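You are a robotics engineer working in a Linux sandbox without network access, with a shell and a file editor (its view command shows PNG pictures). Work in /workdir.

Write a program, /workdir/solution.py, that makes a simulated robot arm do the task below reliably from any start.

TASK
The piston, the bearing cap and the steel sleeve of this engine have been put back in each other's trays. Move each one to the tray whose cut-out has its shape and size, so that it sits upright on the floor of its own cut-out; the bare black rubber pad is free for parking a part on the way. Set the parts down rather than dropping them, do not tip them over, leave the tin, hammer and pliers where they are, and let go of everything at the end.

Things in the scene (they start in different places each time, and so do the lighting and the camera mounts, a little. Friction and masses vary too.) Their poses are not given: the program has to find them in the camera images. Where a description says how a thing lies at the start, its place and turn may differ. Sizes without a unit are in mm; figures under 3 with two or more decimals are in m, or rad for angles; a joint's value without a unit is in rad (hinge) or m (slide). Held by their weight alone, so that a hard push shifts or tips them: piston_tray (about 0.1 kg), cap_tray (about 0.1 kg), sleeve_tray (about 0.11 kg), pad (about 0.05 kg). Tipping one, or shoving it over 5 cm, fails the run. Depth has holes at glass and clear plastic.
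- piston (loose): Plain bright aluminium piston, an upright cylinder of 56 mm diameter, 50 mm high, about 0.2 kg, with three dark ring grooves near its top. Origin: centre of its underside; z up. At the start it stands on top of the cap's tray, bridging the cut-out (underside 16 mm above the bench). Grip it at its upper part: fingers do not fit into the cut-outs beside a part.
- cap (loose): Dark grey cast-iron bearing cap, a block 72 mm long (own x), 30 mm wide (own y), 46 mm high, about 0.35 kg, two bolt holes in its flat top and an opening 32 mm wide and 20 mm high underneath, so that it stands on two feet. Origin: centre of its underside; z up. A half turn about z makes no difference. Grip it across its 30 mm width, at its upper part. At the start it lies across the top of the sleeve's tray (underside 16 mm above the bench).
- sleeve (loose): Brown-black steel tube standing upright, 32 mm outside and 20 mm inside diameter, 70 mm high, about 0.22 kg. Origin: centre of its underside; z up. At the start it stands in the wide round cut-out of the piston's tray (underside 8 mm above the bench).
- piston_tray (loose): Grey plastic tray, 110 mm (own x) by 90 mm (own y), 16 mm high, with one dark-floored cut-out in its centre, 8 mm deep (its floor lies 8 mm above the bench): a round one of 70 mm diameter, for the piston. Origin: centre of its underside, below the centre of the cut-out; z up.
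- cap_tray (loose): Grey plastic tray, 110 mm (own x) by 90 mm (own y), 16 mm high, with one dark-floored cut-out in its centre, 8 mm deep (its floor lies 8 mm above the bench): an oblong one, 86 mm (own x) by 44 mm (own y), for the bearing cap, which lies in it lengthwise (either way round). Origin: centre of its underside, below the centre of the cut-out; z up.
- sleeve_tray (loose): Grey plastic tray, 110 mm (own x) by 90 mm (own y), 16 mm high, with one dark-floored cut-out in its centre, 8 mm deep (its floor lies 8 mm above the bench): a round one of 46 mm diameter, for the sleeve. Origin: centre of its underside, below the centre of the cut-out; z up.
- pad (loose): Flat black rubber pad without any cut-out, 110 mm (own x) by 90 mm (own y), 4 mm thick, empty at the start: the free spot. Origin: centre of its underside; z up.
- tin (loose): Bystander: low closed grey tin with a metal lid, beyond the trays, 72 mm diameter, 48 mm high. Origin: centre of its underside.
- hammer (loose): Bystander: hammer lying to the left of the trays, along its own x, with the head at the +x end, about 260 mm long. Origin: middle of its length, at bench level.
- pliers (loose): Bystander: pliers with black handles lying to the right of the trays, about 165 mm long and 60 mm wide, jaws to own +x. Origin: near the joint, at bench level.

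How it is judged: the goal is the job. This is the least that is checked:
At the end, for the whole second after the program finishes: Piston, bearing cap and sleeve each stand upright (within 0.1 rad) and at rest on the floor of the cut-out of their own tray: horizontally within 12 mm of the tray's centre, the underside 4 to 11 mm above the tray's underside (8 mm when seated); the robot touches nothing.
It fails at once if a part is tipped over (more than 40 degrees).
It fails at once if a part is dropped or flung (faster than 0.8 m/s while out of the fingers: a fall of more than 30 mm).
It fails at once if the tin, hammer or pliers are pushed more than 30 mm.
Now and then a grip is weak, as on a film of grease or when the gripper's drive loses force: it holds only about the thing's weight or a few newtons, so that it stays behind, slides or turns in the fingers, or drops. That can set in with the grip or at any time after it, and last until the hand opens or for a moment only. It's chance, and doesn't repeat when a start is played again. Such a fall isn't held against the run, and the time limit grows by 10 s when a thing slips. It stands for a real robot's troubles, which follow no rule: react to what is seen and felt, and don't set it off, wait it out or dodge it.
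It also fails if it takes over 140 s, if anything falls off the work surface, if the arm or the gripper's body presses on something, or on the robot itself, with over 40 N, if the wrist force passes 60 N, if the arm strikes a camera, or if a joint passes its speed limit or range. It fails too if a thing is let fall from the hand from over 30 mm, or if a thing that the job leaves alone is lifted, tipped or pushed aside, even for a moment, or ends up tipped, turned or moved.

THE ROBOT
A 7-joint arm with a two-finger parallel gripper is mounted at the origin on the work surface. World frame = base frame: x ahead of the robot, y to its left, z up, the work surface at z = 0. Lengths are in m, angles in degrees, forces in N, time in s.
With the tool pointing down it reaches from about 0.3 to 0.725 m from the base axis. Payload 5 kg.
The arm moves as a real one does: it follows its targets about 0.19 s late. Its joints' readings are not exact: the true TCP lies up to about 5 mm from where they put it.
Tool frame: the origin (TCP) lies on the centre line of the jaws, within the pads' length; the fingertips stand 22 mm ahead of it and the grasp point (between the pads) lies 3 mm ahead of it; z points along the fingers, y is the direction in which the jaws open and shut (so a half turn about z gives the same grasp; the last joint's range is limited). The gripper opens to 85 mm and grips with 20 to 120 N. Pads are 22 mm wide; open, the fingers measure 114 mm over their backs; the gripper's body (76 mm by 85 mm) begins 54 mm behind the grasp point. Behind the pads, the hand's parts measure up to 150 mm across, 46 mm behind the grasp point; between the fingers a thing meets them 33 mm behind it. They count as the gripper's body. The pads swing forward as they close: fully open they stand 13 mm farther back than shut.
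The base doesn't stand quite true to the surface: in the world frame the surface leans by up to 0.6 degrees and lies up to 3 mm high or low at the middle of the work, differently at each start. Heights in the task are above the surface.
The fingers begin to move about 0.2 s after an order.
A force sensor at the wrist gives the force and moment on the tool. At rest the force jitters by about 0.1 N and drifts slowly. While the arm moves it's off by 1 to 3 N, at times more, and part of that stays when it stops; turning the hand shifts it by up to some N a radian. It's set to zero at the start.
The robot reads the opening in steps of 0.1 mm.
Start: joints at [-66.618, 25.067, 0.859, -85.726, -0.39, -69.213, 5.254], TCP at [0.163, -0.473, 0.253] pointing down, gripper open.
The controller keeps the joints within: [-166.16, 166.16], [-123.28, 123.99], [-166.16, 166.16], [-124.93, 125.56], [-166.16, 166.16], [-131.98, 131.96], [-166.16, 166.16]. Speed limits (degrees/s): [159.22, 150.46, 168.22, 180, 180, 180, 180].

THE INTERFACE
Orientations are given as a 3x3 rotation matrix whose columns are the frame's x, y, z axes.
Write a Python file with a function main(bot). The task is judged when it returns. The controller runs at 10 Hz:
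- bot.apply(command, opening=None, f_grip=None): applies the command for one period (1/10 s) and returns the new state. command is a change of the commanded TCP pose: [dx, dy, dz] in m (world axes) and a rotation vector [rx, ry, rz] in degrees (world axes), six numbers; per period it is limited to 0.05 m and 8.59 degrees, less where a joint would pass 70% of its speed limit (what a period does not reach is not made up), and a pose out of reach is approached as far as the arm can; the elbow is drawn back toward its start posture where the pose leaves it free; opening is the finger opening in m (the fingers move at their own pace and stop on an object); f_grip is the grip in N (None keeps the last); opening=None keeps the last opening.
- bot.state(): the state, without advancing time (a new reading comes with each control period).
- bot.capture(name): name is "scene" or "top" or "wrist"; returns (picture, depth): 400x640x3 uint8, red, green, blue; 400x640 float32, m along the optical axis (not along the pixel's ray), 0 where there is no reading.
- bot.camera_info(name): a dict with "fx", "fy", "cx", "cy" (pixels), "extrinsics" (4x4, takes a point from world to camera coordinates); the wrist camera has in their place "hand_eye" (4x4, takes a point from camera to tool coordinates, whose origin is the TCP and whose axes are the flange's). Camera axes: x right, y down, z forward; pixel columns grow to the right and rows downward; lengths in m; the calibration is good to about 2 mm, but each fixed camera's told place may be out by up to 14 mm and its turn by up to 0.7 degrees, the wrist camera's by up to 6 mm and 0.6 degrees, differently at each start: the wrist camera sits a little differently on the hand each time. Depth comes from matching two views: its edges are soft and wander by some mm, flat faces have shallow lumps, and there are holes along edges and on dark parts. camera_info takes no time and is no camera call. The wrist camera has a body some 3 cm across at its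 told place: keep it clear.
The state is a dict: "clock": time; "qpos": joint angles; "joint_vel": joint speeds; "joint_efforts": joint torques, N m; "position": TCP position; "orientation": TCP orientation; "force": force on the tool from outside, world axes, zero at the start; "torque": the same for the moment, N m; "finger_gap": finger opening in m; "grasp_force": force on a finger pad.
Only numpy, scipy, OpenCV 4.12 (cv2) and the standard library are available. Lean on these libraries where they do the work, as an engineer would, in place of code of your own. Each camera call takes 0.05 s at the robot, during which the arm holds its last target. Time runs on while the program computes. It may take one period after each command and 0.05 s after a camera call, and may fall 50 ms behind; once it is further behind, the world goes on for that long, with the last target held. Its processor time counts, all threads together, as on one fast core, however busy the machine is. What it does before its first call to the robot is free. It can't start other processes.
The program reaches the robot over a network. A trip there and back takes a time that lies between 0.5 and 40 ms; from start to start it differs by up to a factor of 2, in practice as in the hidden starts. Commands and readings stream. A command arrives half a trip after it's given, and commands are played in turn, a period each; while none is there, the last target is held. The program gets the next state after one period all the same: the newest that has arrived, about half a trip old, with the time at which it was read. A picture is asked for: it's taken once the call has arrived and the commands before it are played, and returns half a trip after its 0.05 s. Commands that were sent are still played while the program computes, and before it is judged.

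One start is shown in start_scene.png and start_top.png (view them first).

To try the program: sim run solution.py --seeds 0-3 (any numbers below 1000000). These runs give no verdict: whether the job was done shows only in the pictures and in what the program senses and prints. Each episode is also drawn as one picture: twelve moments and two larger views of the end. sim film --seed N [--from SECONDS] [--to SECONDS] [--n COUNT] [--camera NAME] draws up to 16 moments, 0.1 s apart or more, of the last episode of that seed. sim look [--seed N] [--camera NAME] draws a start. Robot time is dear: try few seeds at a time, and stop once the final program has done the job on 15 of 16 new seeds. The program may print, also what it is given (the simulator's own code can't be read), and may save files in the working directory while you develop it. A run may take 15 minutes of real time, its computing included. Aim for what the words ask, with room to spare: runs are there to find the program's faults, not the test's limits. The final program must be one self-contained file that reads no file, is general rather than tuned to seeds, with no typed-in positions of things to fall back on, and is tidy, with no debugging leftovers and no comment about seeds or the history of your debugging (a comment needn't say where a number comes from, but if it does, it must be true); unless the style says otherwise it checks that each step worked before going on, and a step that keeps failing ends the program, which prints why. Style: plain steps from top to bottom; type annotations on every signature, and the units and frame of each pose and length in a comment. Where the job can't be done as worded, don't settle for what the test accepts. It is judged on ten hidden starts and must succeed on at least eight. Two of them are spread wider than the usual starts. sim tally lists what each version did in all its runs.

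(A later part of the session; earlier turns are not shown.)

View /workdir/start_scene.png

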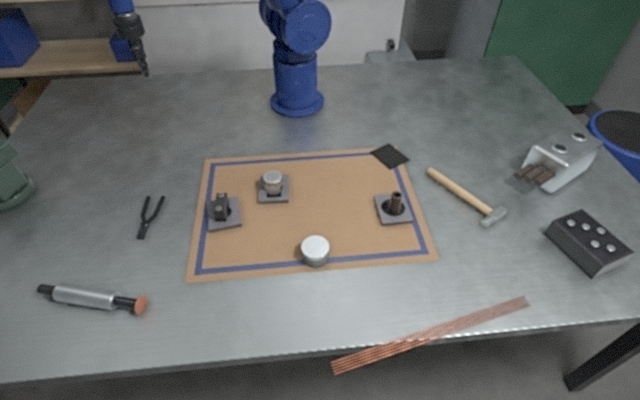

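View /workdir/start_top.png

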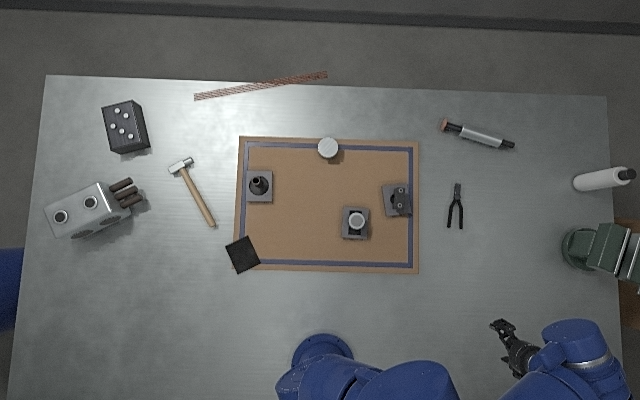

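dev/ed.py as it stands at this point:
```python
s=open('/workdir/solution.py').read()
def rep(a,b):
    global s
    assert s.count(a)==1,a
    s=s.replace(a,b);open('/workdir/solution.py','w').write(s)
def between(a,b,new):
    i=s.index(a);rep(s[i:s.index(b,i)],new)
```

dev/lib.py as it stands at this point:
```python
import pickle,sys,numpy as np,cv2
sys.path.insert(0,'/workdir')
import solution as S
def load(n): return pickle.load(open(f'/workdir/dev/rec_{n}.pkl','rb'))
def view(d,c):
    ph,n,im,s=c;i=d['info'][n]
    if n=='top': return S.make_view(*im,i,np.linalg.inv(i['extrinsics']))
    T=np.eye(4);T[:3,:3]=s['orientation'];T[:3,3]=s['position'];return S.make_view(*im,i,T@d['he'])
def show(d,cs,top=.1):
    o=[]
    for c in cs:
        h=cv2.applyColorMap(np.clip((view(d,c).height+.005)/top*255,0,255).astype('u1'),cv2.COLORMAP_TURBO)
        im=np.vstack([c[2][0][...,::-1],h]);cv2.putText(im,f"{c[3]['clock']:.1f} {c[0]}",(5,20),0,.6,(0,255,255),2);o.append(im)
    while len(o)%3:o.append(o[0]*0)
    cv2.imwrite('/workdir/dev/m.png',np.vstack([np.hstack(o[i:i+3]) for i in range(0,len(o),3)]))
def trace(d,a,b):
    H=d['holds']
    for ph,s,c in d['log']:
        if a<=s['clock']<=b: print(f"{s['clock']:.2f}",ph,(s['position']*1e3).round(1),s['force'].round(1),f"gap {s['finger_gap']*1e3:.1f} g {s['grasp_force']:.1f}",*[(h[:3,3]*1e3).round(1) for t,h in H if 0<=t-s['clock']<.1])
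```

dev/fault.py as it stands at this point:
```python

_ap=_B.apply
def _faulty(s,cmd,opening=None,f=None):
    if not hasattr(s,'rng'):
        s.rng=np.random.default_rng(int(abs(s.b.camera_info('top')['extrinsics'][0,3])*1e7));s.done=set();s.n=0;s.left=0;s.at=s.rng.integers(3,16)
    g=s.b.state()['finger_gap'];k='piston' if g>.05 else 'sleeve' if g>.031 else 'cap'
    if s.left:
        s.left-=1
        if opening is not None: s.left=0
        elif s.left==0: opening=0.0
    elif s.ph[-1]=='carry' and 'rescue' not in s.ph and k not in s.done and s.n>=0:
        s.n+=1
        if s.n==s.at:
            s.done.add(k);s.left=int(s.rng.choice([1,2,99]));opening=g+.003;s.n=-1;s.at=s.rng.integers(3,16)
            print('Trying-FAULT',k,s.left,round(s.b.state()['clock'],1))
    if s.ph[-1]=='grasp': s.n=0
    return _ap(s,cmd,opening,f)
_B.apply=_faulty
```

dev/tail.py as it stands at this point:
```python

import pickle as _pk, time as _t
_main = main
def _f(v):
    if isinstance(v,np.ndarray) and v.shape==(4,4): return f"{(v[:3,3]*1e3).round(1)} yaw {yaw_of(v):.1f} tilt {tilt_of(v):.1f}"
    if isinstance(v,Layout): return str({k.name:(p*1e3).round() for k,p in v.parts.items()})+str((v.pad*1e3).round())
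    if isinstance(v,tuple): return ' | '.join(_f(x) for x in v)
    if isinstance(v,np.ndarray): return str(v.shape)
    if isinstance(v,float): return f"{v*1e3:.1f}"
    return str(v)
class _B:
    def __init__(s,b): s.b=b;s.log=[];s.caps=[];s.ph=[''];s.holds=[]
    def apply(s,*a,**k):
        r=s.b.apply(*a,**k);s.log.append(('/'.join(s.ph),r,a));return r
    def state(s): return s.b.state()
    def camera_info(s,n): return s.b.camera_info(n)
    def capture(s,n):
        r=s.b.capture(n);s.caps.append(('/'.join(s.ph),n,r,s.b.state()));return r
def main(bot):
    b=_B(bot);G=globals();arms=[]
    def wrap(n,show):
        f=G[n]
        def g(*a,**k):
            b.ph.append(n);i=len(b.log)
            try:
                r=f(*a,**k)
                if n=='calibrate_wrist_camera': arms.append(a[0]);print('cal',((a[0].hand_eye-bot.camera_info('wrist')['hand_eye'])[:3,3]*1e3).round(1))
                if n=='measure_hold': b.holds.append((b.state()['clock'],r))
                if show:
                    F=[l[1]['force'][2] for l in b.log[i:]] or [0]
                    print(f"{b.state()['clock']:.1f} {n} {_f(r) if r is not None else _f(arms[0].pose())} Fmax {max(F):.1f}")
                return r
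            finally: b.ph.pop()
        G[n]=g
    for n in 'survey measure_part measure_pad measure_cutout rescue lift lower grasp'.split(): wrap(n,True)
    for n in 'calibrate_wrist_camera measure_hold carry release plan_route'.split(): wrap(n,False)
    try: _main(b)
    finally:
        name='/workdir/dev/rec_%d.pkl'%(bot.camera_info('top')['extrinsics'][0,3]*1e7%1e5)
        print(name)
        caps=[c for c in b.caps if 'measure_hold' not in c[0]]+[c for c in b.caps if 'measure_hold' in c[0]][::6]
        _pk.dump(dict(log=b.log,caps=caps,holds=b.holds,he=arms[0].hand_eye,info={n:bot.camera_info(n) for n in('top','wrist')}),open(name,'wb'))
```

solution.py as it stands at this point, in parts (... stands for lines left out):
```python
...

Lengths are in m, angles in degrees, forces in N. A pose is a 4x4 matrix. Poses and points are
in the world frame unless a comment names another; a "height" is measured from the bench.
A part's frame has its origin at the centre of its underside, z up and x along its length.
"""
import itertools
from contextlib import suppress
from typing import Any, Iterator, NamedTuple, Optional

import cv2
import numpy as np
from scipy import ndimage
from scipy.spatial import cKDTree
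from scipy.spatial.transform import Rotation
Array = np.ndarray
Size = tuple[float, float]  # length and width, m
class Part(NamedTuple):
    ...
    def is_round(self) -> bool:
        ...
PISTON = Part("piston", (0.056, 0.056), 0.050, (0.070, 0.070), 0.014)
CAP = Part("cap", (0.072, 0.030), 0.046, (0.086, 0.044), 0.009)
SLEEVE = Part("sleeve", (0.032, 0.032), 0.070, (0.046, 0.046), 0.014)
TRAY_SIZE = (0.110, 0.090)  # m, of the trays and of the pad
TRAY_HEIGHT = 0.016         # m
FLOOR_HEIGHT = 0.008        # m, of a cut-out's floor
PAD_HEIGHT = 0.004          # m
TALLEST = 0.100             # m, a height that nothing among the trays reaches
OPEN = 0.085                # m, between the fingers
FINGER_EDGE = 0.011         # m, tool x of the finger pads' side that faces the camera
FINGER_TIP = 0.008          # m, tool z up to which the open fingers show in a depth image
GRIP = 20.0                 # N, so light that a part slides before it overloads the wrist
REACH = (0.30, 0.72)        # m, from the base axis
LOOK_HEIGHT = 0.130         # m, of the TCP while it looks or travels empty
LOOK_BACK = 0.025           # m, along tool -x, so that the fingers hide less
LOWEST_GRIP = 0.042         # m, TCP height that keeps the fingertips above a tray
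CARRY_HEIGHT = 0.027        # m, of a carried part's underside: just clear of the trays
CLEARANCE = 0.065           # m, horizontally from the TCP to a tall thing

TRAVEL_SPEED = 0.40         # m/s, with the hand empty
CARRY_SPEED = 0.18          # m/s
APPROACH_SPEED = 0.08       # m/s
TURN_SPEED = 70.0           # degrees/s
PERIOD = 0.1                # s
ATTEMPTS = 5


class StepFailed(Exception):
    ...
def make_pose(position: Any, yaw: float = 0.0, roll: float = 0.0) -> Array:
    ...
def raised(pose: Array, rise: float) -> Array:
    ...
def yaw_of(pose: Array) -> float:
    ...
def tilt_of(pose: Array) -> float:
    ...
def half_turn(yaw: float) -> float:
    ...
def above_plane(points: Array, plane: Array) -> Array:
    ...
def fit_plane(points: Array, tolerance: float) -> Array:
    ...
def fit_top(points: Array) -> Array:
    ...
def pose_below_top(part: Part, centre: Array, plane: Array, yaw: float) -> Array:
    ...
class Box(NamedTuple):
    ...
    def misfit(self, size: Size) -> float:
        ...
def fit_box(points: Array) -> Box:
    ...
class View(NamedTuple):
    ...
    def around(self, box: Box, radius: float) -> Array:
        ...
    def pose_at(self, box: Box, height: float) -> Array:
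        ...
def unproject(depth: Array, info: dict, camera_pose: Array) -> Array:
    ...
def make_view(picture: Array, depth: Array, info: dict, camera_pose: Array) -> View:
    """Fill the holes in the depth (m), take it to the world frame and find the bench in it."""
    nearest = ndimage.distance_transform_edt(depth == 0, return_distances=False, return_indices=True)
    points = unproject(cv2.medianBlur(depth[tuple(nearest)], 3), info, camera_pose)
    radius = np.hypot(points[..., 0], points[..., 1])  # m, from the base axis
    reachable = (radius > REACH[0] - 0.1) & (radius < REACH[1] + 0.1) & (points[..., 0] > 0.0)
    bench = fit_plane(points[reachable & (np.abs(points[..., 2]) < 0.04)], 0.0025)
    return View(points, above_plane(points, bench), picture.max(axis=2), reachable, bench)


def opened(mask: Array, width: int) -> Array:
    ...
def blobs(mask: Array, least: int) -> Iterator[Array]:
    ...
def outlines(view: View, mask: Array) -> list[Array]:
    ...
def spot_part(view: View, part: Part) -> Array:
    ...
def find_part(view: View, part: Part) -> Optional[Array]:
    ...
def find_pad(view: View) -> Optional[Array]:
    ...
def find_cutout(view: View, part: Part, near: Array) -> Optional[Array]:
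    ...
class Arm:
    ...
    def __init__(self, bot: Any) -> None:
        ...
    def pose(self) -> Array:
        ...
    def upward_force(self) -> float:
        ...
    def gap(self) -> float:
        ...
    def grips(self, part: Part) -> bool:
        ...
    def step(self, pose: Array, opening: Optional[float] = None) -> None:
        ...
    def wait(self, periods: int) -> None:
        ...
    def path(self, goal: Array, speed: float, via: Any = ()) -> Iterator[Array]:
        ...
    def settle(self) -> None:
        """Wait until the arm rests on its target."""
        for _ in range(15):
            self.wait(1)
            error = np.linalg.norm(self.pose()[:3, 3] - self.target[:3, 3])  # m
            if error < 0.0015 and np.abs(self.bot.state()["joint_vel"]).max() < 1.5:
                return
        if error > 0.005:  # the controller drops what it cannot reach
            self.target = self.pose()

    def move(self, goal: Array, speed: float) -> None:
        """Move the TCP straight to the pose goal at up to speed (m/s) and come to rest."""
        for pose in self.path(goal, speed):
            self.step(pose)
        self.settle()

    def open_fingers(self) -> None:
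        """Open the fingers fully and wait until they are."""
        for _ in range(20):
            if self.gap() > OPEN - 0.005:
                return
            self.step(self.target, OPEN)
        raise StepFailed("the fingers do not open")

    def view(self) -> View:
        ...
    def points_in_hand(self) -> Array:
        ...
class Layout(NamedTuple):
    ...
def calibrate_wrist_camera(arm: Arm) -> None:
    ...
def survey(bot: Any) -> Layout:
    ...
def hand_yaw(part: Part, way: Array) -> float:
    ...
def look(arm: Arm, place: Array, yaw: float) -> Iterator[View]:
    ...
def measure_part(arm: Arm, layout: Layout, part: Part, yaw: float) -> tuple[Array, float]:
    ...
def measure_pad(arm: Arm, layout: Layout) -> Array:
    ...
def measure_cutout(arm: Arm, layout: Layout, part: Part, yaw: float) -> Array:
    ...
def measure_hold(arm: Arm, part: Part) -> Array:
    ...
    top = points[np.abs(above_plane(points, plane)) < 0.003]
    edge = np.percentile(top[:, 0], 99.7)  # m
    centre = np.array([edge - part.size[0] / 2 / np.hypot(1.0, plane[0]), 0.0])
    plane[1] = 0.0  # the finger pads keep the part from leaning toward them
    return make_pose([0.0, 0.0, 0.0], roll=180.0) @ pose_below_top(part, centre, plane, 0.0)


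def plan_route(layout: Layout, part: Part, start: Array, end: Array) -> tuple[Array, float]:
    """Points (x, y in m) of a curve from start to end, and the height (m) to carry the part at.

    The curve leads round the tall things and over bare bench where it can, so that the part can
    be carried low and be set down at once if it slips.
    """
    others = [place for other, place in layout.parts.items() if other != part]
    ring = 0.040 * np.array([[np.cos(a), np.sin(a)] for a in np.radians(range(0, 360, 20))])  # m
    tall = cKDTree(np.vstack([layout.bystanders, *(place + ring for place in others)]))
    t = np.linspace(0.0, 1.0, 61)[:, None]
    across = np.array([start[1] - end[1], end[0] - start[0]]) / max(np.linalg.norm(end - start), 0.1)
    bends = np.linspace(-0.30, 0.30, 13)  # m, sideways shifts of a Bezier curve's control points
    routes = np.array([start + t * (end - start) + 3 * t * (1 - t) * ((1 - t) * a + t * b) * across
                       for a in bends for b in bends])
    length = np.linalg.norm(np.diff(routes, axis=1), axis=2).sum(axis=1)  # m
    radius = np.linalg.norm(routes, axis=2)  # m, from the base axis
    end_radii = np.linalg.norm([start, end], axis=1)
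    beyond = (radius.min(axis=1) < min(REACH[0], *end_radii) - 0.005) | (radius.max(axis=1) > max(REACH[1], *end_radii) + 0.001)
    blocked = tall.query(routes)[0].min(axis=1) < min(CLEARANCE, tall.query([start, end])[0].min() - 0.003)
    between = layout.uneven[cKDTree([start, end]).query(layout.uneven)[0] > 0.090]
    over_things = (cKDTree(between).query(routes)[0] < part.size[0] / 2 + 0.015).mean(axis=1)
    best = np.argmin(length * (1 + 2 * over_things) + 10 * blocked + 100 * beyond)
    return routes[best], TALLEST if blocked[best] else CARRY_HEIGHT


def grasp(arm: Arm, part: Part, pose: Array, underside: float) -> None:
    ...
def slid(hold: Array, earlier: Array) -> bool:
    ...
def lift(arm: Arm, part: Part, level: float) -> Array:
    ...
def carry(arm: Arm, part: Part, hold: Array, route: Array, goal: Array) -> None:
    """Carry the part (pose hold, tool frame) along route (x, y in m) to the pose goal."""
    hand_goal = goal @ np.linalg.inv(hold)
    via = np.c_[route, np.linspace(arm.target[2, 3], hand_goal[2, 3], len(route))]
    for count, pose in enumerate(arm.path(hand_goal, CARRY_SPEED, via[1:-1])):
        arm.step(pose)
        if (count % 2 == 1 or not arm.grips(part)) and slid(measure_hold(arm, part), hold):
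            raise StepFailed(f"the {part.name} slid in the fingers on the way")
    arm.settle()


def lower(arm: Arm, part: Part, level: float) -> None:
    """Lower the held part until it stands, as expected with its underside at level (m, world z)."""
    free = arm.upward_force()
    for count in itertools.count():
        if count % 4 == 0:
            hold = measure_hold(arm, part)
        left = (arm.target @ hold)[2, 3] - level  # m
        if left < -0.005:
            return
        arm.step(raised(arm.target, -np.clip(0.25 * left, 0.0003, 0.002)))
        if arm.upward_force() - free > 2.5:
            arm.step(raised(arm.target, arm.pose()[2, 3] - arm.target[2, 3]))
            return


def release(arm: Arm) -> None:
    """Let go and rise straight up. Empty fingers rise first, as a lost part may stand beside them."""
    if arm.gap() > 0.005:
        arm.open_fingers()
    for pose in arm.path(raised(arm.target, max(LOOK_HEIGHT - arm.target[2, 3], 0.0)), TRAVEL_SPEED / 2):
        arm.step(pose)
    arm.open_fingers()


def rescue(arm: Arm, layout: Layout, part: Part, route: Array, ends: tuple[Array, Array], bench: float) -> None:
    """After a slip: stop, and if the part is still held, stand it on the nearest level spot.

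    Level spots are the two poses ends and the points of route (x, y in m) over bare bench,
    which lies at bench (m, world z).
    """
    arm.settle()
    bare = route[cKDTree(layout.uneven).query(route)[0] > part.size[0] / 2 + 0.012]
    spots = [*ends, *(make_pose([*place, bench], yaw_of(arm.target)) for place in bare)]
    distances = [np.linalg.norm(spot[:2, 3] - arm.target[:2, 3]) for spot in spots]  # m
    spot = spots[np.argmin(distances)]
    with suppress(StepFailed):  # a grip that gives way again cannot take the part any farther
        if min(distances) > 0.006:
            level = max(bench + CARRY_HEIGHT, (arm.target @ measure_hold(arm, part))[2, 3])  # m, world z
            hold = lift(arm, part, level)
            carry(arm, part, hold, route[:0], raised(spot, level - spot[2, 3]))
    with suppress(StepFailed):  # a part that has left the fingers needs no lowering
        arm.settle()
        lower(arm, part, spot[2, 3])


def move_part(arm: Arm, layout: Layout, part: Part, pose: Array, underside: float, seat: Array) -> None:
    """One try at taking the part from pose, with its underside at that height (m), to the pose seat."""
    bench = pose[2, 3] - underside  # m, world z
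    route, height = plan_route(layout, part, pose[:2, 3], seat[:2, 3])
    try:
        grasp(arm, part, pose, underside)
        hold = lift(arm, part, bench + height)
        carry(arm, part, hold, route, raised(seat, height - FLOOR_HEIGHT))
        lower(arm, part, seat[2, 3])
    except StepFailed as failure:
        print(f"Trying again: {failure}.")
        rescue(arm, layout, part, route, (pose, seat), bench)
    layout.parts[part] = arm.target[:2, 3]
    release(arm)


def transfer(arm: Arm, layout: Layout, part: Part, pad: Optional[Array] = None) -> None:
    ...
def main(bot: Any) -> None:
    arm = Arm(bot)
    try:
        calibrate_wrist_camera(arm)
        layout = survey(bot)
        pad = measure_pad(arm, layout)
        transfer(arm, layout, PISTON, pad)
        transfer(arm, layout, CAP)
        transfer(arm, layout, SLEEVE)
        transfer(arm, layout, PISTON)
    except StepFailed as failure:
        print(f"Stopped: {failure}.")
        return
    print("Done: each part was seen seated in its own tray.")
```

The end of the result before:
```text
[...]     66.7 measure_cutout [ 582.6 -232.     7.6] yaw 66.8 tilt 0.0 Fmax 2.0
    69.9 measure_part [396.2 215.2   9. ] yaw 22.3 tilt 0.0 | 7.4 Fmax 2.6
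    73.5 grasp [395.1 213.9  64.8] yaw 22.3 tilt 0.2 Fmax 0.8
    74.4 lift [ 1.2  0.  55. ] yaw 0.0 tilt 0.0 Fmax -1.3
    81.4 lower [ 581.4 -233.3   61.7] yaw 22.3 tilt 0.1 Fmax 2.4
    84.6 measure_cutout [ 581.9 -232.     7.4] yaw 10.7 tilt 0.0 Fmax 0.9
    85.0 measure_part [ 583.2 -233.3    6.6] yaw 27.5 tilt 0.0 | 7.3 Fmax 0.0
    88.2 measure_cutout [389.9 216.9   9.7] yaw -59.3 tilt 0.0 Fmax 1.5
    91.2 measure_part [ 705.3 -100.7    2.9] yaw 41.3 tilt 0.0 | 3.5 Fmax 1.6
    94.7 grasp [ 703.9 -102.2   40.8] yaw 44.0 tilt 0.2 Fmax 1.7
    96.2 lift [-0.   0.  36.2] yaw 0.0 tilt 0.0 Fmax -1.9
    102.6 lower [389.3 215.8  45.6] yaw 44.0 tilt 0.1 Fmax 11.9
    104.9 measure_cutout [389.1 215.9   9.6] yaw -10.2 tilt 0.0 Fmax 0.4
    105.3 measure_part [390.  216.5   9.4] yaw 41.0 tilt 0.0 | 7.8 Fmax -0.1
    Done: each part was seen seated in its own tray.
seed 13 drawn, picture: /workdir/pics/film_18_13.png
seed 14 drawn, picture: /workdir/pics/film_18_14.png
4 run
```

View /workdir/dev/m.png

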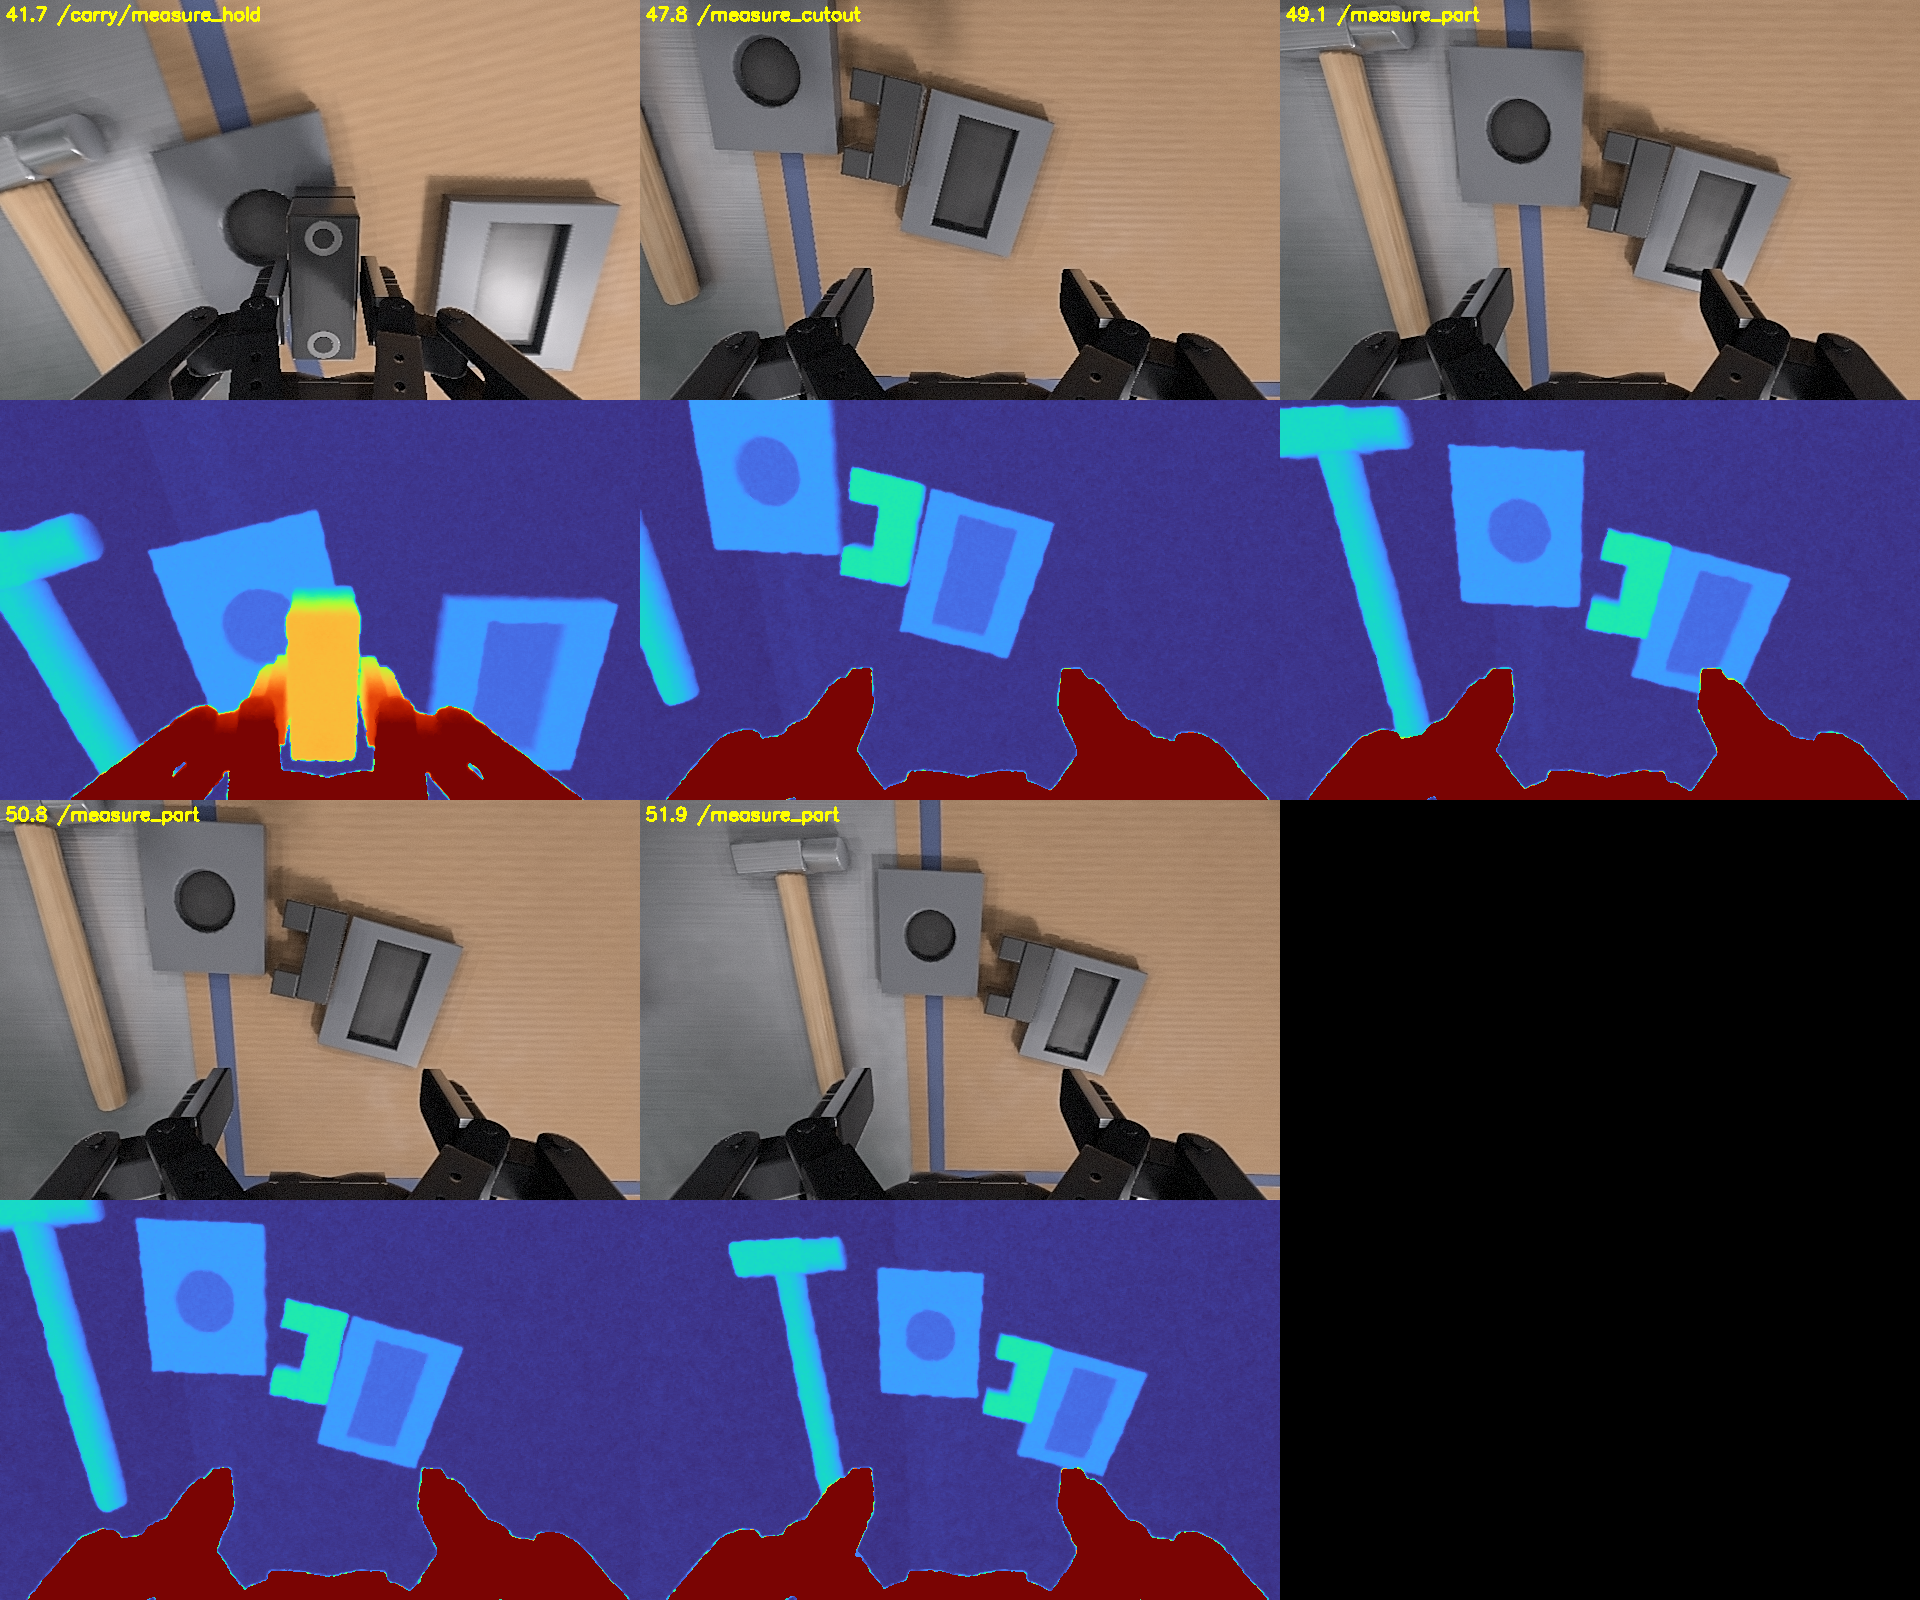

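```bash
cd /workdir/dev; python3 - <<'E'
from ed import *
between('def rescue(','def move_part(','''def nearest_level_spot(layout: Layout, part: Part, here: Array, ends: tuple[Array, Array], bench: float) -> Array:
    """The pose nearest to the pose here in which the part can stand.

    It is one of the poses ends or lies on bare bench, which is at bench (m, world z).
    """
    places = here[:2, 3] + np.mgrid[-0.1:0.1:41j, -0.1:0.1:41j].reshape(2, -1).T  # x, y in m
    footprint = np.mgrid[-0.5:0.5:7j, -0.5:0.5:7j].reshape(2, -1).T * part.size  # m, part frame
    covered = places[:, None] + footprint @ here[:2, :2].T  # x, y in m
    bare = np.isinf(cKDTree(layout.uneven).query(covered, distance_upper_bound=0.008)[0]).all(axis=1)
    roomy = tall_things(layout, part).query(places)[0] > CLEARANCE
    radius = np.linalg.norm(places, axis=1)  # m, from the base axis
    places = places[bare & roomy & (radius > REACH[0]) & (radius < REACH[1])]
    closest = places[np.argsort(np.linalg.norm(places - here[:2, 3], axis=1))[:1]]
    spots = [*ends, *(make_pose([*place, bench], yaw_of(here)) for place in closest)]
    return min(spots, key=lambda spot: np.linalg.norm(spot[:2, 3] - here[:2, 3]))


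def rescue(arm: Arm, layout: Layout, part: Part, ends: tuple[Array, Array], bench: float) -> None:
    """After a slip: stop, and stand the part at one of the poses ends or at bench (m, world z).

    The hand guides it there sideways: rising with a weak grip would leave it to topple off an edge.
    """
    arm.wait(3)
    with suppress(StepFailed):  # a part that has left the fingers is looked for afterwards
        hold = measure_hold(arm, part)  # tool frame
        here = arm.target @ hold
        if here[2, 3] - bench > 0.004:
            spot = nearest_level_spot(layout, part, here, ends, bench)
            arm.move(raised(spot, here[2, 3] + 0.001 - spot[2, 3]) @ np.linalg.inv(hold), APPROACH_SPEED)
            lower(arm, part, spot[2, 3])


''')
rep("rescue(arm, layout, part, route, (pose, seat), bench)","rescue(arm, layout, part, (pose, seat), bench)")
between('''    others = [place for''','''    t = np.linspace''','''    tall = tall_things(layout, part)
''')
rep('def plan_route(','''def tall_things(layout: Layout, part: Part) -> cKDTree:
    """Points (x, y in m) that the hand must keep away from while it carries the part low."""
    others = [place for other, place in layout.parts.items() if other != part]
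    ring = 0.040 * np.array([[np.cos(a), np.sin(a)] for a in np.radians(range(0, 360, 20))])  # m
    return cKDTree(np.vstack([layout.bystanders, *(place + ring for place in others)]))


def plan_route(''')
rep('''    for count, pose in enumerate(arm.path(hand_goal, CARRY_SPEED, via[1:-1])):
        arm.step(pose)
        if (count % 2 == 1 or not arm.grips(part)) and slid(''','''    for pose in arm.path(hand_goal, CARRY_SPEED, via[1:-1]):
        arm.step(pose)
        if slid(''')
rep("CARRY_SPEED = 0.18          # m/s","CARRY_SPEED = 0.16          # m/s, not counting the pauses for pictures")
between('        if error > 0.005:','    def open_fingers','''        if error > 0.0025:  # the controller drops what it cannot reach
            self.target = self.pose()

    def move(self, goal: Array, speed: float) -> None:
        """Move the TCP to the pose goal at up to speed (m/s), bending round the base, and rest."""
        line = np.linspace(self.target[:3, 3], goal[:3, 3], 20)  # m
        radius = np.linalg.norm(line[:, :2], axis=1)  # m, from the base axis
        innermost = min(radius[0], radius[-1], REACH[0] + 0.06)  # m
        line[:, :2] *= np.maximum(1.0, innermost / radius)[:, None]
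        for pose in self.path(goal, speed, line[1:-1]):
            self.step(pose)
        self.settle()

''')
rep("(radius < REACH[1] + 0.1)","(radius < REACH[1] + 0.13)")
rep('''def main(''','''def persist(step: Callable[[], Any]) -> Any:
    """Repeat a step that only looks until it works, and return what it gives."""
    for _ in range(ATTEMPTS - 1):
        with suppress(StepFailed):
            return step()
    return step()


def main(''')
rep('''        calibrate_wrist_camera(arm)
        layout = survey(bot)''','''        persist(lambda: calibrate_wrist_camera(arm))
        layout = persist(lambda: survey(bot))''')
rep("import Any, Iter","import Any, Callable, Iter")
E
# fault injection: tell the cap from the sleeve by name, keep the play small like a greasy grip
python3 - <<'E'
s=open('fault.py').read()
s=s.replace("k='piston' if g>.05 else 'sleeve' if g>.031 else 'cap'","k=_cur[0]").replace("integers(3,16)","integers(2,11)")
s+='''
_cur=[None];_mp=move_part
def move_part(arm,layout,part,*a):
    _cur[0]=part.name;return _mp(arm,layout,part,*a)
'''
open('fault.py','w').write(s)
E
rm -f rec_*; sh runf.sh 11-14
```

```text
seed 11: stopped at 127.44 s: the program stopped with an error, or used up its computing time (127.44 s, 0.23 s of it while the program computed)
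  peaks : {'wrist_N': 27.28, 'joint_speed': 0.43}
    OSError: [Errno 27] File too large
    Trying-FAULT piston 99 11.5
    Trying again: the piston slid in the fingers on the way.
    14.4 rescue [553.1 154.3  57.3] yaw 16.3 tilt 5.5 Fmax 7.6
    Trying-FAULT cap 99 39.6
    Trying again: the cap slid in the fingers on the way.
    51.5 rescue [626.1 295.6  34.8] yaw -13.2 tilt 0.1 Fmax 9.6
    Trying-FAULT sleeve 1 79.7
    Trying again: the sleeve slid in the fingers on the way.
    83.7 rescue [ 386.  -207.3   63.3] yaw -24.3 tilt 0.1 Fmax 28.4
    Done: each part was seen seated in its own tray.
    /workdir/dev/rec_96410.pkl
seed 12: stopped at 108.77 s: the program stopped with an error, or used up its computing time (108.77 s, 0.22 s of it while the program computed)
  peaks : {'wrist_N': 29.31, 'joint_speed': 0.43}
    OSError: [Errno 27] File too large
    Trying-FAULT piston 99 12.1
    Trying again: the piston slid in the fingers on the way.
    24.0 rescue [554.9 284.   36.7] yaw 59.1 tilt 0.1 Fmax 15.8
    Trying-FAULT cap 2 50.2
    Trying again: the cap slid in the fingers on the way.
    50.9 rescue [ 522.2 -167.8   67.3] yaw -9.9 tilt 0.2 Fmax 8.5
    Trying-FAULT sleeve 2 82.8
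    Trying again: the sleeve slid in the fingers on the way.
    86.4 rescue [ 621.4 -209.8   74.9] yaw 23.4 tilt 0.1 Fmax 5.2
    Done: each part was seen seated in its own tray.
    /workdir/dev/rec_38586.pkl
seed 13: stopped at 160.01 s: out of time (160.01 s, 0.41 s of it while the program computed)
  peaks : {'wrist_N': 44.23, 'joint_speed': 0.4}
    Trying again: the piston slid in the fingers as it was lifted.
    12.5 rescue [577.  215.5  63.2] yaw 21.5 tilt 0.0 Fmax 2.3
    Trying-FAULT piston 1 20.9
    Trying again: the piston slid in the fingers on the way.
    24.8 rescue [575.4 211.5  61.7] yaw 21.7 tilt 0.0 Fmax 45.1
    Trying-FAULT cap 1 52.6
    Trying again: the cap slid in the fingers on the way.
    56.1 rescue [ 566.7 -159.4   43.5] yaw -3.0 tilt 0.1 Fmax 17.9
    Trying-FAULT sleeve 99 87.4
    Trying again: the sleeve slid in the fingers on the way.
    99.3 rescue [395.9 214.1  56.5] yaw 22.3 tilt 0.1 Fmax 15.4
    Trying again: the piston slid in the fingers as it was lifted.
    148.5 rescue [ 705.8 -101.    24.7] yaw 44.0 tilt 0.1 Fmax 0.9
seed 14: stopped at 103.99 s: the program stopped with an error, or used up its computing time (103.99 s, 0.24 s of it while the program computed)
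  peaks : {'wrist_N': 45.49, 'joint_speed': 0.41}
    OSError: [Errno 27] File too large
    Trying-FAULT piston 1 10.3
    Trying again: the piston slid in the fingers on the way.
    14.8 rescue [570.9 -87.8  62.9] yaw 10.2 tilt 0.1 Fmax 44.3
    Trying-FAULT cap 1 39.0
    Trying again: the cap slid in the fingers on the way.
    41.7 rescue [517.9 154.2  51.3] yaw -24.1 tilt 0.1 Fmax 8.9
    Trying-FAULT sleeve 2 70.1
    Trying again: the sleeve slid in the fingers on the way.
    70.8 rescue [589.7 151.9  80.6] yaw 36.7 tilt 0.0 Fmax 5.2
    Done: each part was seen seated in its own tray.
    /workdir/dev/rec_10479.pkl
```

```bash
cd /workdir/dev; python3 - <<'E'
from ed import *
between('def lower(','def release(','''def lower(arm: Arm, part: Part, level: float) -> None:
    """Lower the held part until it stands, as expected with its underside at level (m, world z).

    A weak grip passes on no touch, so the hand goes only a little beyond where it expects one.
    """
    free = arm.upward_force()
    landing = -np.inf  # m, world z of the TCP when the part stands
    for count in itertools.count():
        if count % 4 == 0:
            underside = (arm.target @ measure_hold(arm, part))[2, 3]  # m, world z
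            landing = max(landing, arm.target[2, 3] + level - underside)
        left = arm.target[2, 3] - landing  # m
        if left < -0.005:
            return
        arm.step(raised(arm.target, -np.clip(0.25 * left, 0.0003, 0.002)))
        if arm.upward_force() - free > 2.5:
            arm.step(raised(arm.target, arm.pose()[2, 3] - arm.target[2, 3]))
            return


''')
between('    arm.wait(3)\n    with suppress','def move_part(','''    with suppress(StepFailed):  # a part that has left the fingers is looked for afterwards
        arm.wait(2)
        hold = measure_hold(arm, part)  # tool frame
        if (arm.target @ hold)[2, 3] - bench > 0.004:
            arm.move(raised(arm.target, 0.005), APPROACH_SPEED)  # frees the part if the grip holds again
            here = arm.target @ measure_hold(arm, part)
            spot = nearest_level_spot(layout, part, here, ends, bench)
            arm.move(raised(spot, here[2, 3] - spot[2, 3]) @ np.linalg.inv(hold), APPROACH_SPEED)
            lower(arm, part, spot[2, 3])


''')
rep("The hand guides it there sideways: rising with a weak grip would leave it to topple off an edge.","The hand stays low and guides it there sideways, so that it cannot topple off a tray's edge.")
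E
python3 - <<'E'
s=open('tail.py').read()
s=s.replace("r=s.b.capture(n);s.caps.append(('/'.join(s.ph),n,r,s.b.state()));return r","r=s.b.capture(n)\n        if 'measure_hold' not in s.ph: s.caps.append(('/'.join(s.ph),n,r,s.b.state()))\n        return r")
s=s.replace("caps=[c for c in b.caps if 'measure_hold' not in c[0]]+[c for c in b.caps if 'measure_hold' in c[0]][::6]","caps=b.caps[:2]+b.caps[2:][-22:];print('rec_ views',len(b.caps))")
open('tail.py','w').write(s)
E
rm -f rec_*; sh runf.sh 13-16
```

```text
seed 13: ran (127.36 s, 0.36 s of it while the program computed)
  peaks : {'wrist_N': 21.99, 'joint_speed': 0.37}
    Trying-FAULT piston 1 11.1
    Trying again: the piston slid in the fingers on the way.
    14.9 rescue [571.9 214.   64.1] yaw 21.5 tilt 0.1 Fmax 8.5
    Trying-FAULT cap 1 41.0
    Trying again: the cap slid in the fingers on the way.
    45.9 rescue [ 568.1 -159.9   47.2] yaw -3.1 tilt 0.1 Fmax 6.7
    Trying-FAULT sleeve 99 77.6
    Trying again: the sleeve slid in the fingers on the way.
    81.8 rescue [397.4 215.9  80.9] yaw 22.4 tilt 0.2 Fmax 1.3
    Done: each part was seen seated in its own tray.
    /workdir/dev/rec_14660.pkl
    rec_ views 22
seed 14: ran (107.13 s, 0.48 s of it while the program computed)
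  peaks : {'wrist_N': 30.1, 'joint_speed': 0.41}
    Trying-FAULT piston 1 10.4
    Trying again: the piston slid in the fingers on the way.
    16.4 rescue [571.3 -80.1  64.9] yaw 10.4 tilt 0.3 Fmax 28.9
    Trying-FAULT cap 1 39.7
    Trying again: the cap slid in the fingers on the way.
    43.0 rescue [517.6 153.4  51.9] yaw -23.7 tilt 0.0 Fmax 12.8
    Trying-FAULT sleeve 2 72.2
    Trying again: the sleeve slid in the fingers on the way.
    72.8 rescue [590.  151.6  81.1] yaw 36.8 tilt 0.1 Fmax 0.7
    Done: each part was seen seated in its own tray.
    /workdir/dev/rec_10479.pkl
    rec_ views 22
seed 15: ran (120.46 s, 0.43 s of it while the program computed)
  peaks : {'wrist_N': 29.26, 'joint_speed': 0.39}
    Trying-FAULT piston 1 12.1
    Trying again: the piston slid in the fingers on the way.
    12.7 rescue [474.4  97.5  59.6] yaw 2.8 tilt 0.1 Fmax 12.4
    Trying-FAULT cap 2 39.4
    Trying again: the cap slid in the fingers on the way.
    43.6 rescue [ 394.2 -203.8   59.7] yaw 24.0 tilt 0.1 Fmax 24.3
    Trying-FAULT sleeve 2 77.6
    Trying again: the sleeve slid in the fingers on the way.
    83.2 rescue [551.8   5.3  66.1] yaw -33.4 tilt 0.1 Fmax 9.5
    Done: each part was seen seated in its own tray.
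    /workdir/dev/rec_39613.pkl
    rec_ views 22
seed 16: ran (114.72 s, 0.28 s of it while the program computed)
  peaks : {'wrist_N': 17.59, 'joint_speed': 0.34}
    Trying-FAULT piston 2 11.6
    Trying again: the piston slid in the fingers on the way.
    12.2 rescue [623.8 -37.4  63.9] yaw 29.3 tilt 0.1 Fmax -0.1
    Trying-FAULT cap 2 39.5
    Trying again: the cap slid in the fingers on the way.
    40.1 rescue [555.8 210.2 136.2] yaw 11.0 tilt 0.0 Fmax -0.1
    Trying-FAULT sleeve 2 77.0
    Trying again: the sleeve slid in the fingers on the way.
    77.6 rescue [472.1   1.9  84.3] yaw 15.8 tilt 0.1 Fmax 0.7
    Done: each part was seen seated in its own tray.
    /workdir/dev/rec_2942.pkl
    rec_ views 22
```

```bash
cd /workdir; mkdir -p dev/s; cat > dev/p2.py <<'E'
import pickle
def main(bot):
    d={n:(bot.capture(n),bot.camera_info(n)) for n in('top','wrist')};d['s']=bot.state()
    n='/workdir/dev/s/%d.pkl'%(bot.camera_info('top')['extrinsics'][0,3]*1e7%1e5);print(n)
    pickle.dump(d,open(n,'wb'))
E
sim run dev/p2.py --seeds 16-55 > dev/p2.txt; cat > dev/off.py <<'E'
from lib import *
import glob
ims=[];allp=[]
for f in sorted(glob.glob('s/*.pkl')):
    d=pickle.load(open(f,'rb'))
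    class B:
        def state(s):return d['s']
        def capture(s,n):return d[n][0]
        def camera_info(s,n):return d[n][1]
    try:
        a=S.Arm(B());S.calibrate_wrist_camera(a);L=S.survey(B())
    except S.StepFailed as e: print(f,'FAIL',e);continue
    im=np.full((300,450,3),255,'u1');px=lambda p:np.c_[225-p[:,1]*450,300-(p[:,0]-.2)*450].astype(int)
    for P,c in((L.uneven,(170,)*3),(L.bystanders,(0,0,0))):
        for q in px(P): cv2.circle(im,tuple(q),1,c,-1)
    allp+=[*L.parts.values(),L.pad];o=[];tot=0
    for p,e,c in((S.PISTON,L.pad,(255,0,0)),(S.CAP,L.trays[S.CAP],(0,160,0)),(S.SLEEVE,L.trays[S.SLEEVE],(0,0,255)),(S.PISTON,L.trays[S.PISTON],(255,0,255))):
        r,h=S.plan_route(L,p,L.parts[p],e);L.parts[p]=e;o.append(h);tot+=np.linalg.norm(np.diff(r,axis=0),axis=1).sum()
        cv2.polylines(im,[px(r)],False,c,4 if h>.05 else 1)
    print(f,((a.hand_eye-d['wrist'][1]['hand_eye'])[:3,3]*1e3).round(1),'HIGH' if max(o)>.05 else '',round(tot,2));ims.append((-max(o),-tot,im))
ims=[i[2] for i in sorted(ims,key=lambda i:i[:2])]
cv2.imwrite('m.png',np.vstack([np.hstack(ims[i:i+4]) for i in range(0,16,4)]))
allp=np.array(allp);r=np.hypot(*allp.T);print(allp.min(0),allp.max(0),r.min(),r.max())
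E
cd dev; python3 off.py
```

View /workdir/dev/m.png

```text
s/1131.pkl [3.  2.5 1.7]  1.16
s/11329.pkl [-2.7 -5.2  1.6]  0.93
s/17669.pkl [4.2 1.5 1.3]  1.28
s/17931.pkl [ 0.2 -3.4 -1.8]  1.13
s/18071.pkl [-1.  -0.4 -0.8]  1.11
s/20102.pkl [-0.8  0.5 -3.9]  0.85
s/23369.pkl [-3.2 -0.   4.4] HIGH 1.32
s/25474.pkl [-4.2  3.4 -0.6]  0.97
s/2942.pkl [ 3.5 -0.   3.5]  1.29
s/35436.pkl [-0.1 -0.5  4.1]  1.38
s/3885.pkl [0.9 1.3 1.7]  1.48
s/47120.pkl [ 4.5 -0.6 -3.4]  1.16
s/49059.pkl [ 0.2 -3.9  1.6]  1.28
s/51442.pkl [ 4.2 -2.4 -2.3]  1.28
s/52185.pkl [-1.9 -3.7  1.2]  1.09
s/56899.pkl [ 3.5 -0.5 -0.4]  1.3
s/56994.pkl [-3.1  0.4  4.6]  2.07
s/57819.pkl [-4.2  2.5 -1.1]  1.37
s/62202.pkl [-3.7 -0.9  1.7]  1.52
s/62773.pkl [-4.9 -1.5  0.1]  1.23
s/64033.pkl [-3.  -0.8  0.9]  0.94
s/6739.pkl [ 2.5 -1.8 -0.4]  1.91
s/6837.pkl [2.1 1.9 1.4]  1.17
s/72024.pkl [ 0.1 -1.4  3. ]  1.25
s/75300.pkl [ 1.3  2.8 -2.5]  1.08
s/77372.pkl [ 0.6  2.  -2.5]  1.45
s/78875.pkl [ 4.1 -1.3 -1.2]  1.34
s/81962.pkl [ 0.4 -4.4 -1. ]  1.0
s/82931.pkl [-1.9  0.1 -2.9]  1.07
s/84462.pkl [ 3.4 -2.2  3.1] HIGH 1.05
s/84509.pkl [ 3.6 -1.7  3.7]  1.29
s/86976.pkl [-2.1 -3.2  1.5]  1.74
s/89500.pkl [-2.9 -0.8  5.4]  1.19
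s/94091.pkl [ 5.  -0.1  3.2]  1.18
s/94574.pkl [-1.9  1.6 -1.6]  1.41
s/94958.pkl [ 2.3  0.5 -2.9]  1.87
s/96013.pkl [-1.5 -1.1  2.6]  1.63
s/97196.pkl [ 3.7 -1.9  5.3]  1.26
s/97791.pkl [1.  2.9 4.6]  1.6
s/98878.pkl [ 1.3 -1.6  6.2]  1.84
[ 0.32573987 -0.3363685 ] [0.71634784 0.35951041] 0.4150594922276548 0.7307000242612843
```

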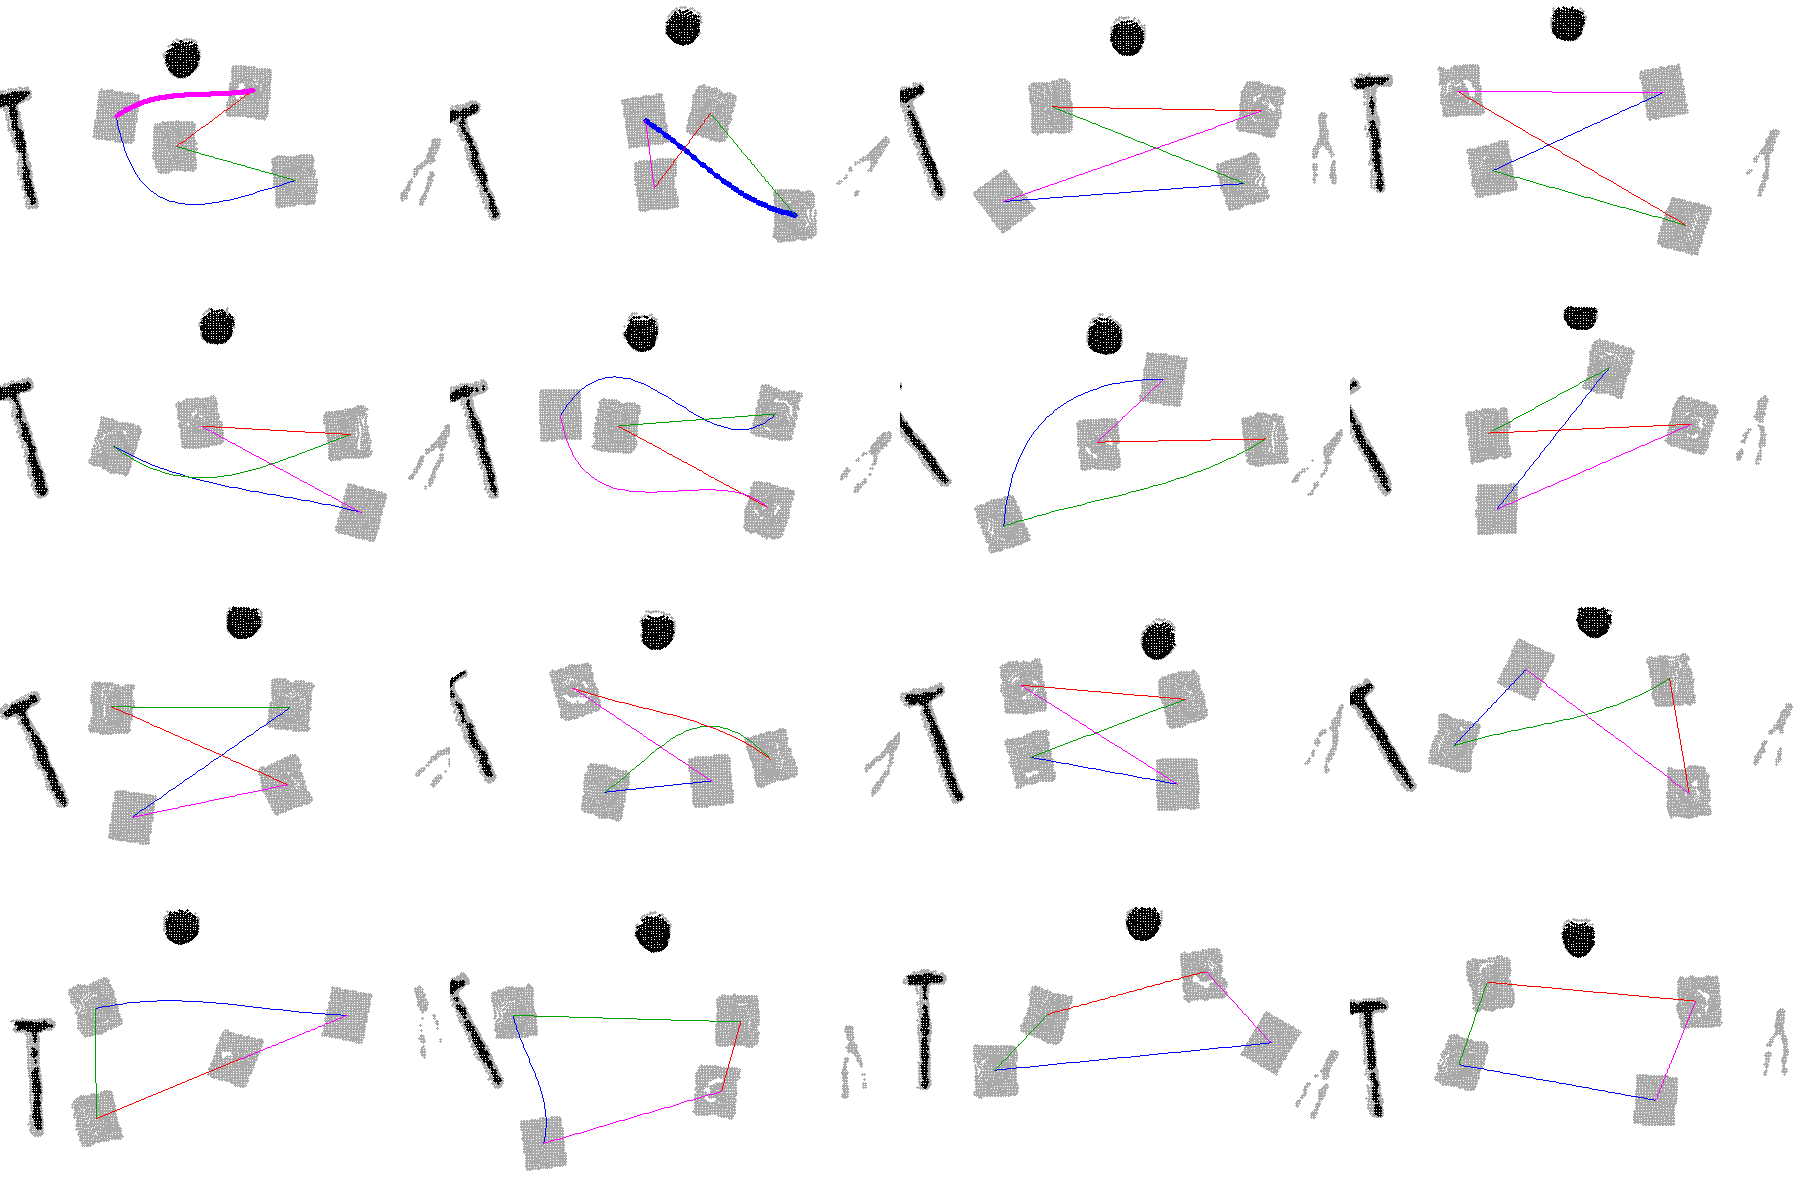

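```bash
cd /workdir/dev; sed -n '/^seed 16/,/FAULT cap/p' out_13-16.txt; python3 - <<'E'
from lib import *
import glob
def chk(B,tag,always=False):
    L=S.survey(B);t=S.cKDTree(L.bystanders);q=t.query(list(L.parts.values()))[0]
    if always or q.min()<.1: print(tag,q.round(3))
    return L
d=load(2942)
class B:
    def capture(s,n):return d['caps'][1][2]
    def camera_info(s,n):return d['info'][n]
L=chk(B(),'run',True);L.parts[S.PISTON]=L.pad
r,h=S.plan_route(L,S.CAP,L.parts[S.CAP],L.trays[S.CAP]);print(h,S.tall_things(L,S.CAP).query(r)[0].min(),r[::10].round(3))
for f in sorted(glob.glob('s/*.pkl')):
    e=pickle.load(open(f,'rb'))
    class C:
        def capture(s,n):return e[n][0]
        def camera_info(s,n):return e[n][1]
    chk(C(),f)
E
```

```text
seed 16: ran (114.72 s, 0.28 s of it while the program computed)
  peaks (forces smoothed over 0.04 s; joint_speed as a share of its limit): {'wrist_N': 17.59, 'joint_speed': 0.34}
  printed:
    cal [ 3.5 -0.1  3.9]
    0.2 survey {'piston': array([ 681., -158.]), 'cap': array([411., 198.]), 'sleeve': array([ 499., -115.])}[571.  39.] Fmax 0.0
    4.0 measure_pad [576.8  45.6   6.3] yaw 11.7 tilt 0.0 Fmax 2.1
    6.1 measure_part [ 684.6 -148.7   18.5] yaw 52.4 tilt 0.0 | 15.7 Fmax 1.8
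    9.6 grasp [ 683.9 -148.8   54.3] yaw 29.2 tilt 0.1 Fmax 0.8
    10.3 lift [ 0.1  0.  35. ] yaw 0.0 tilt 0.0 Fmax -2.0
    Trying-FAULT piston 2 11.6
    Trying again: the piston slid in the fingers on the way.
    12.2 rescue [623.8 -37.4  63.9] yaw 29.3 tilt 0.1 Fmax -0.1
    15.2 measure_part [622.5 -38.6   2. ] yaw 23.3 tilt 0.0 | -0.4 Fmax 1.0
    18.6 grasp [621.4 -39.8  45.2] yaw 29.2 tilt 0.1 Fmax 1.5
    19.6 lift [ 1.7  0.  39.9] yaw 0.0 tilt 0.0 Fmax -1.8
    24.0 lower [575.5  44.4  46.2] yaw 29.2 tilt 0.1 Fmax 8.5
    27.2 measure_part [577.4  45.4   5.6] yaw 75.1 tilt 0.0 | 3.6 Fmax 1.7
    29.8 measure_cutout [ 683.7 -148.8   10.9] yaw 14.0 tilt 0.0 Fmax 1.9
    32.6 measure_part [415.6 199.8  17.2] yaw 10.2 tilt 0.0 | 15.8 Fmax 2.9
    36.1 grasp [414.6 198.9  54.2] yaw 10.2 tilt 0.2 Fmax 1.4
    38.0 lift [ 1.8  0.  35.5] yaw 0.0 tilt 0.0 Fmax -2.6
    Trying-FAULT cap 2 39.5
seed 16 drawn, picture: /workdir/pics/film_26_16.png
4 run
run [0.175 0.194 0.283]
0.027 0.0675641324685578 [[ 0.411  0.198]
 [ 0.545  0.206]
 [ 0.625  0.173]
 [ 0.666  0.111]
 [ 0.68   0.028]
 [ 0.68  -0.065]
 [ 0.681 -0.158]]
s/17669.pkl [0.1   0.279 0.111]
s/35436.pkl [0.091 0.237 0.343]
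s/96013.pkl [0.099 0.249 0.311]
```

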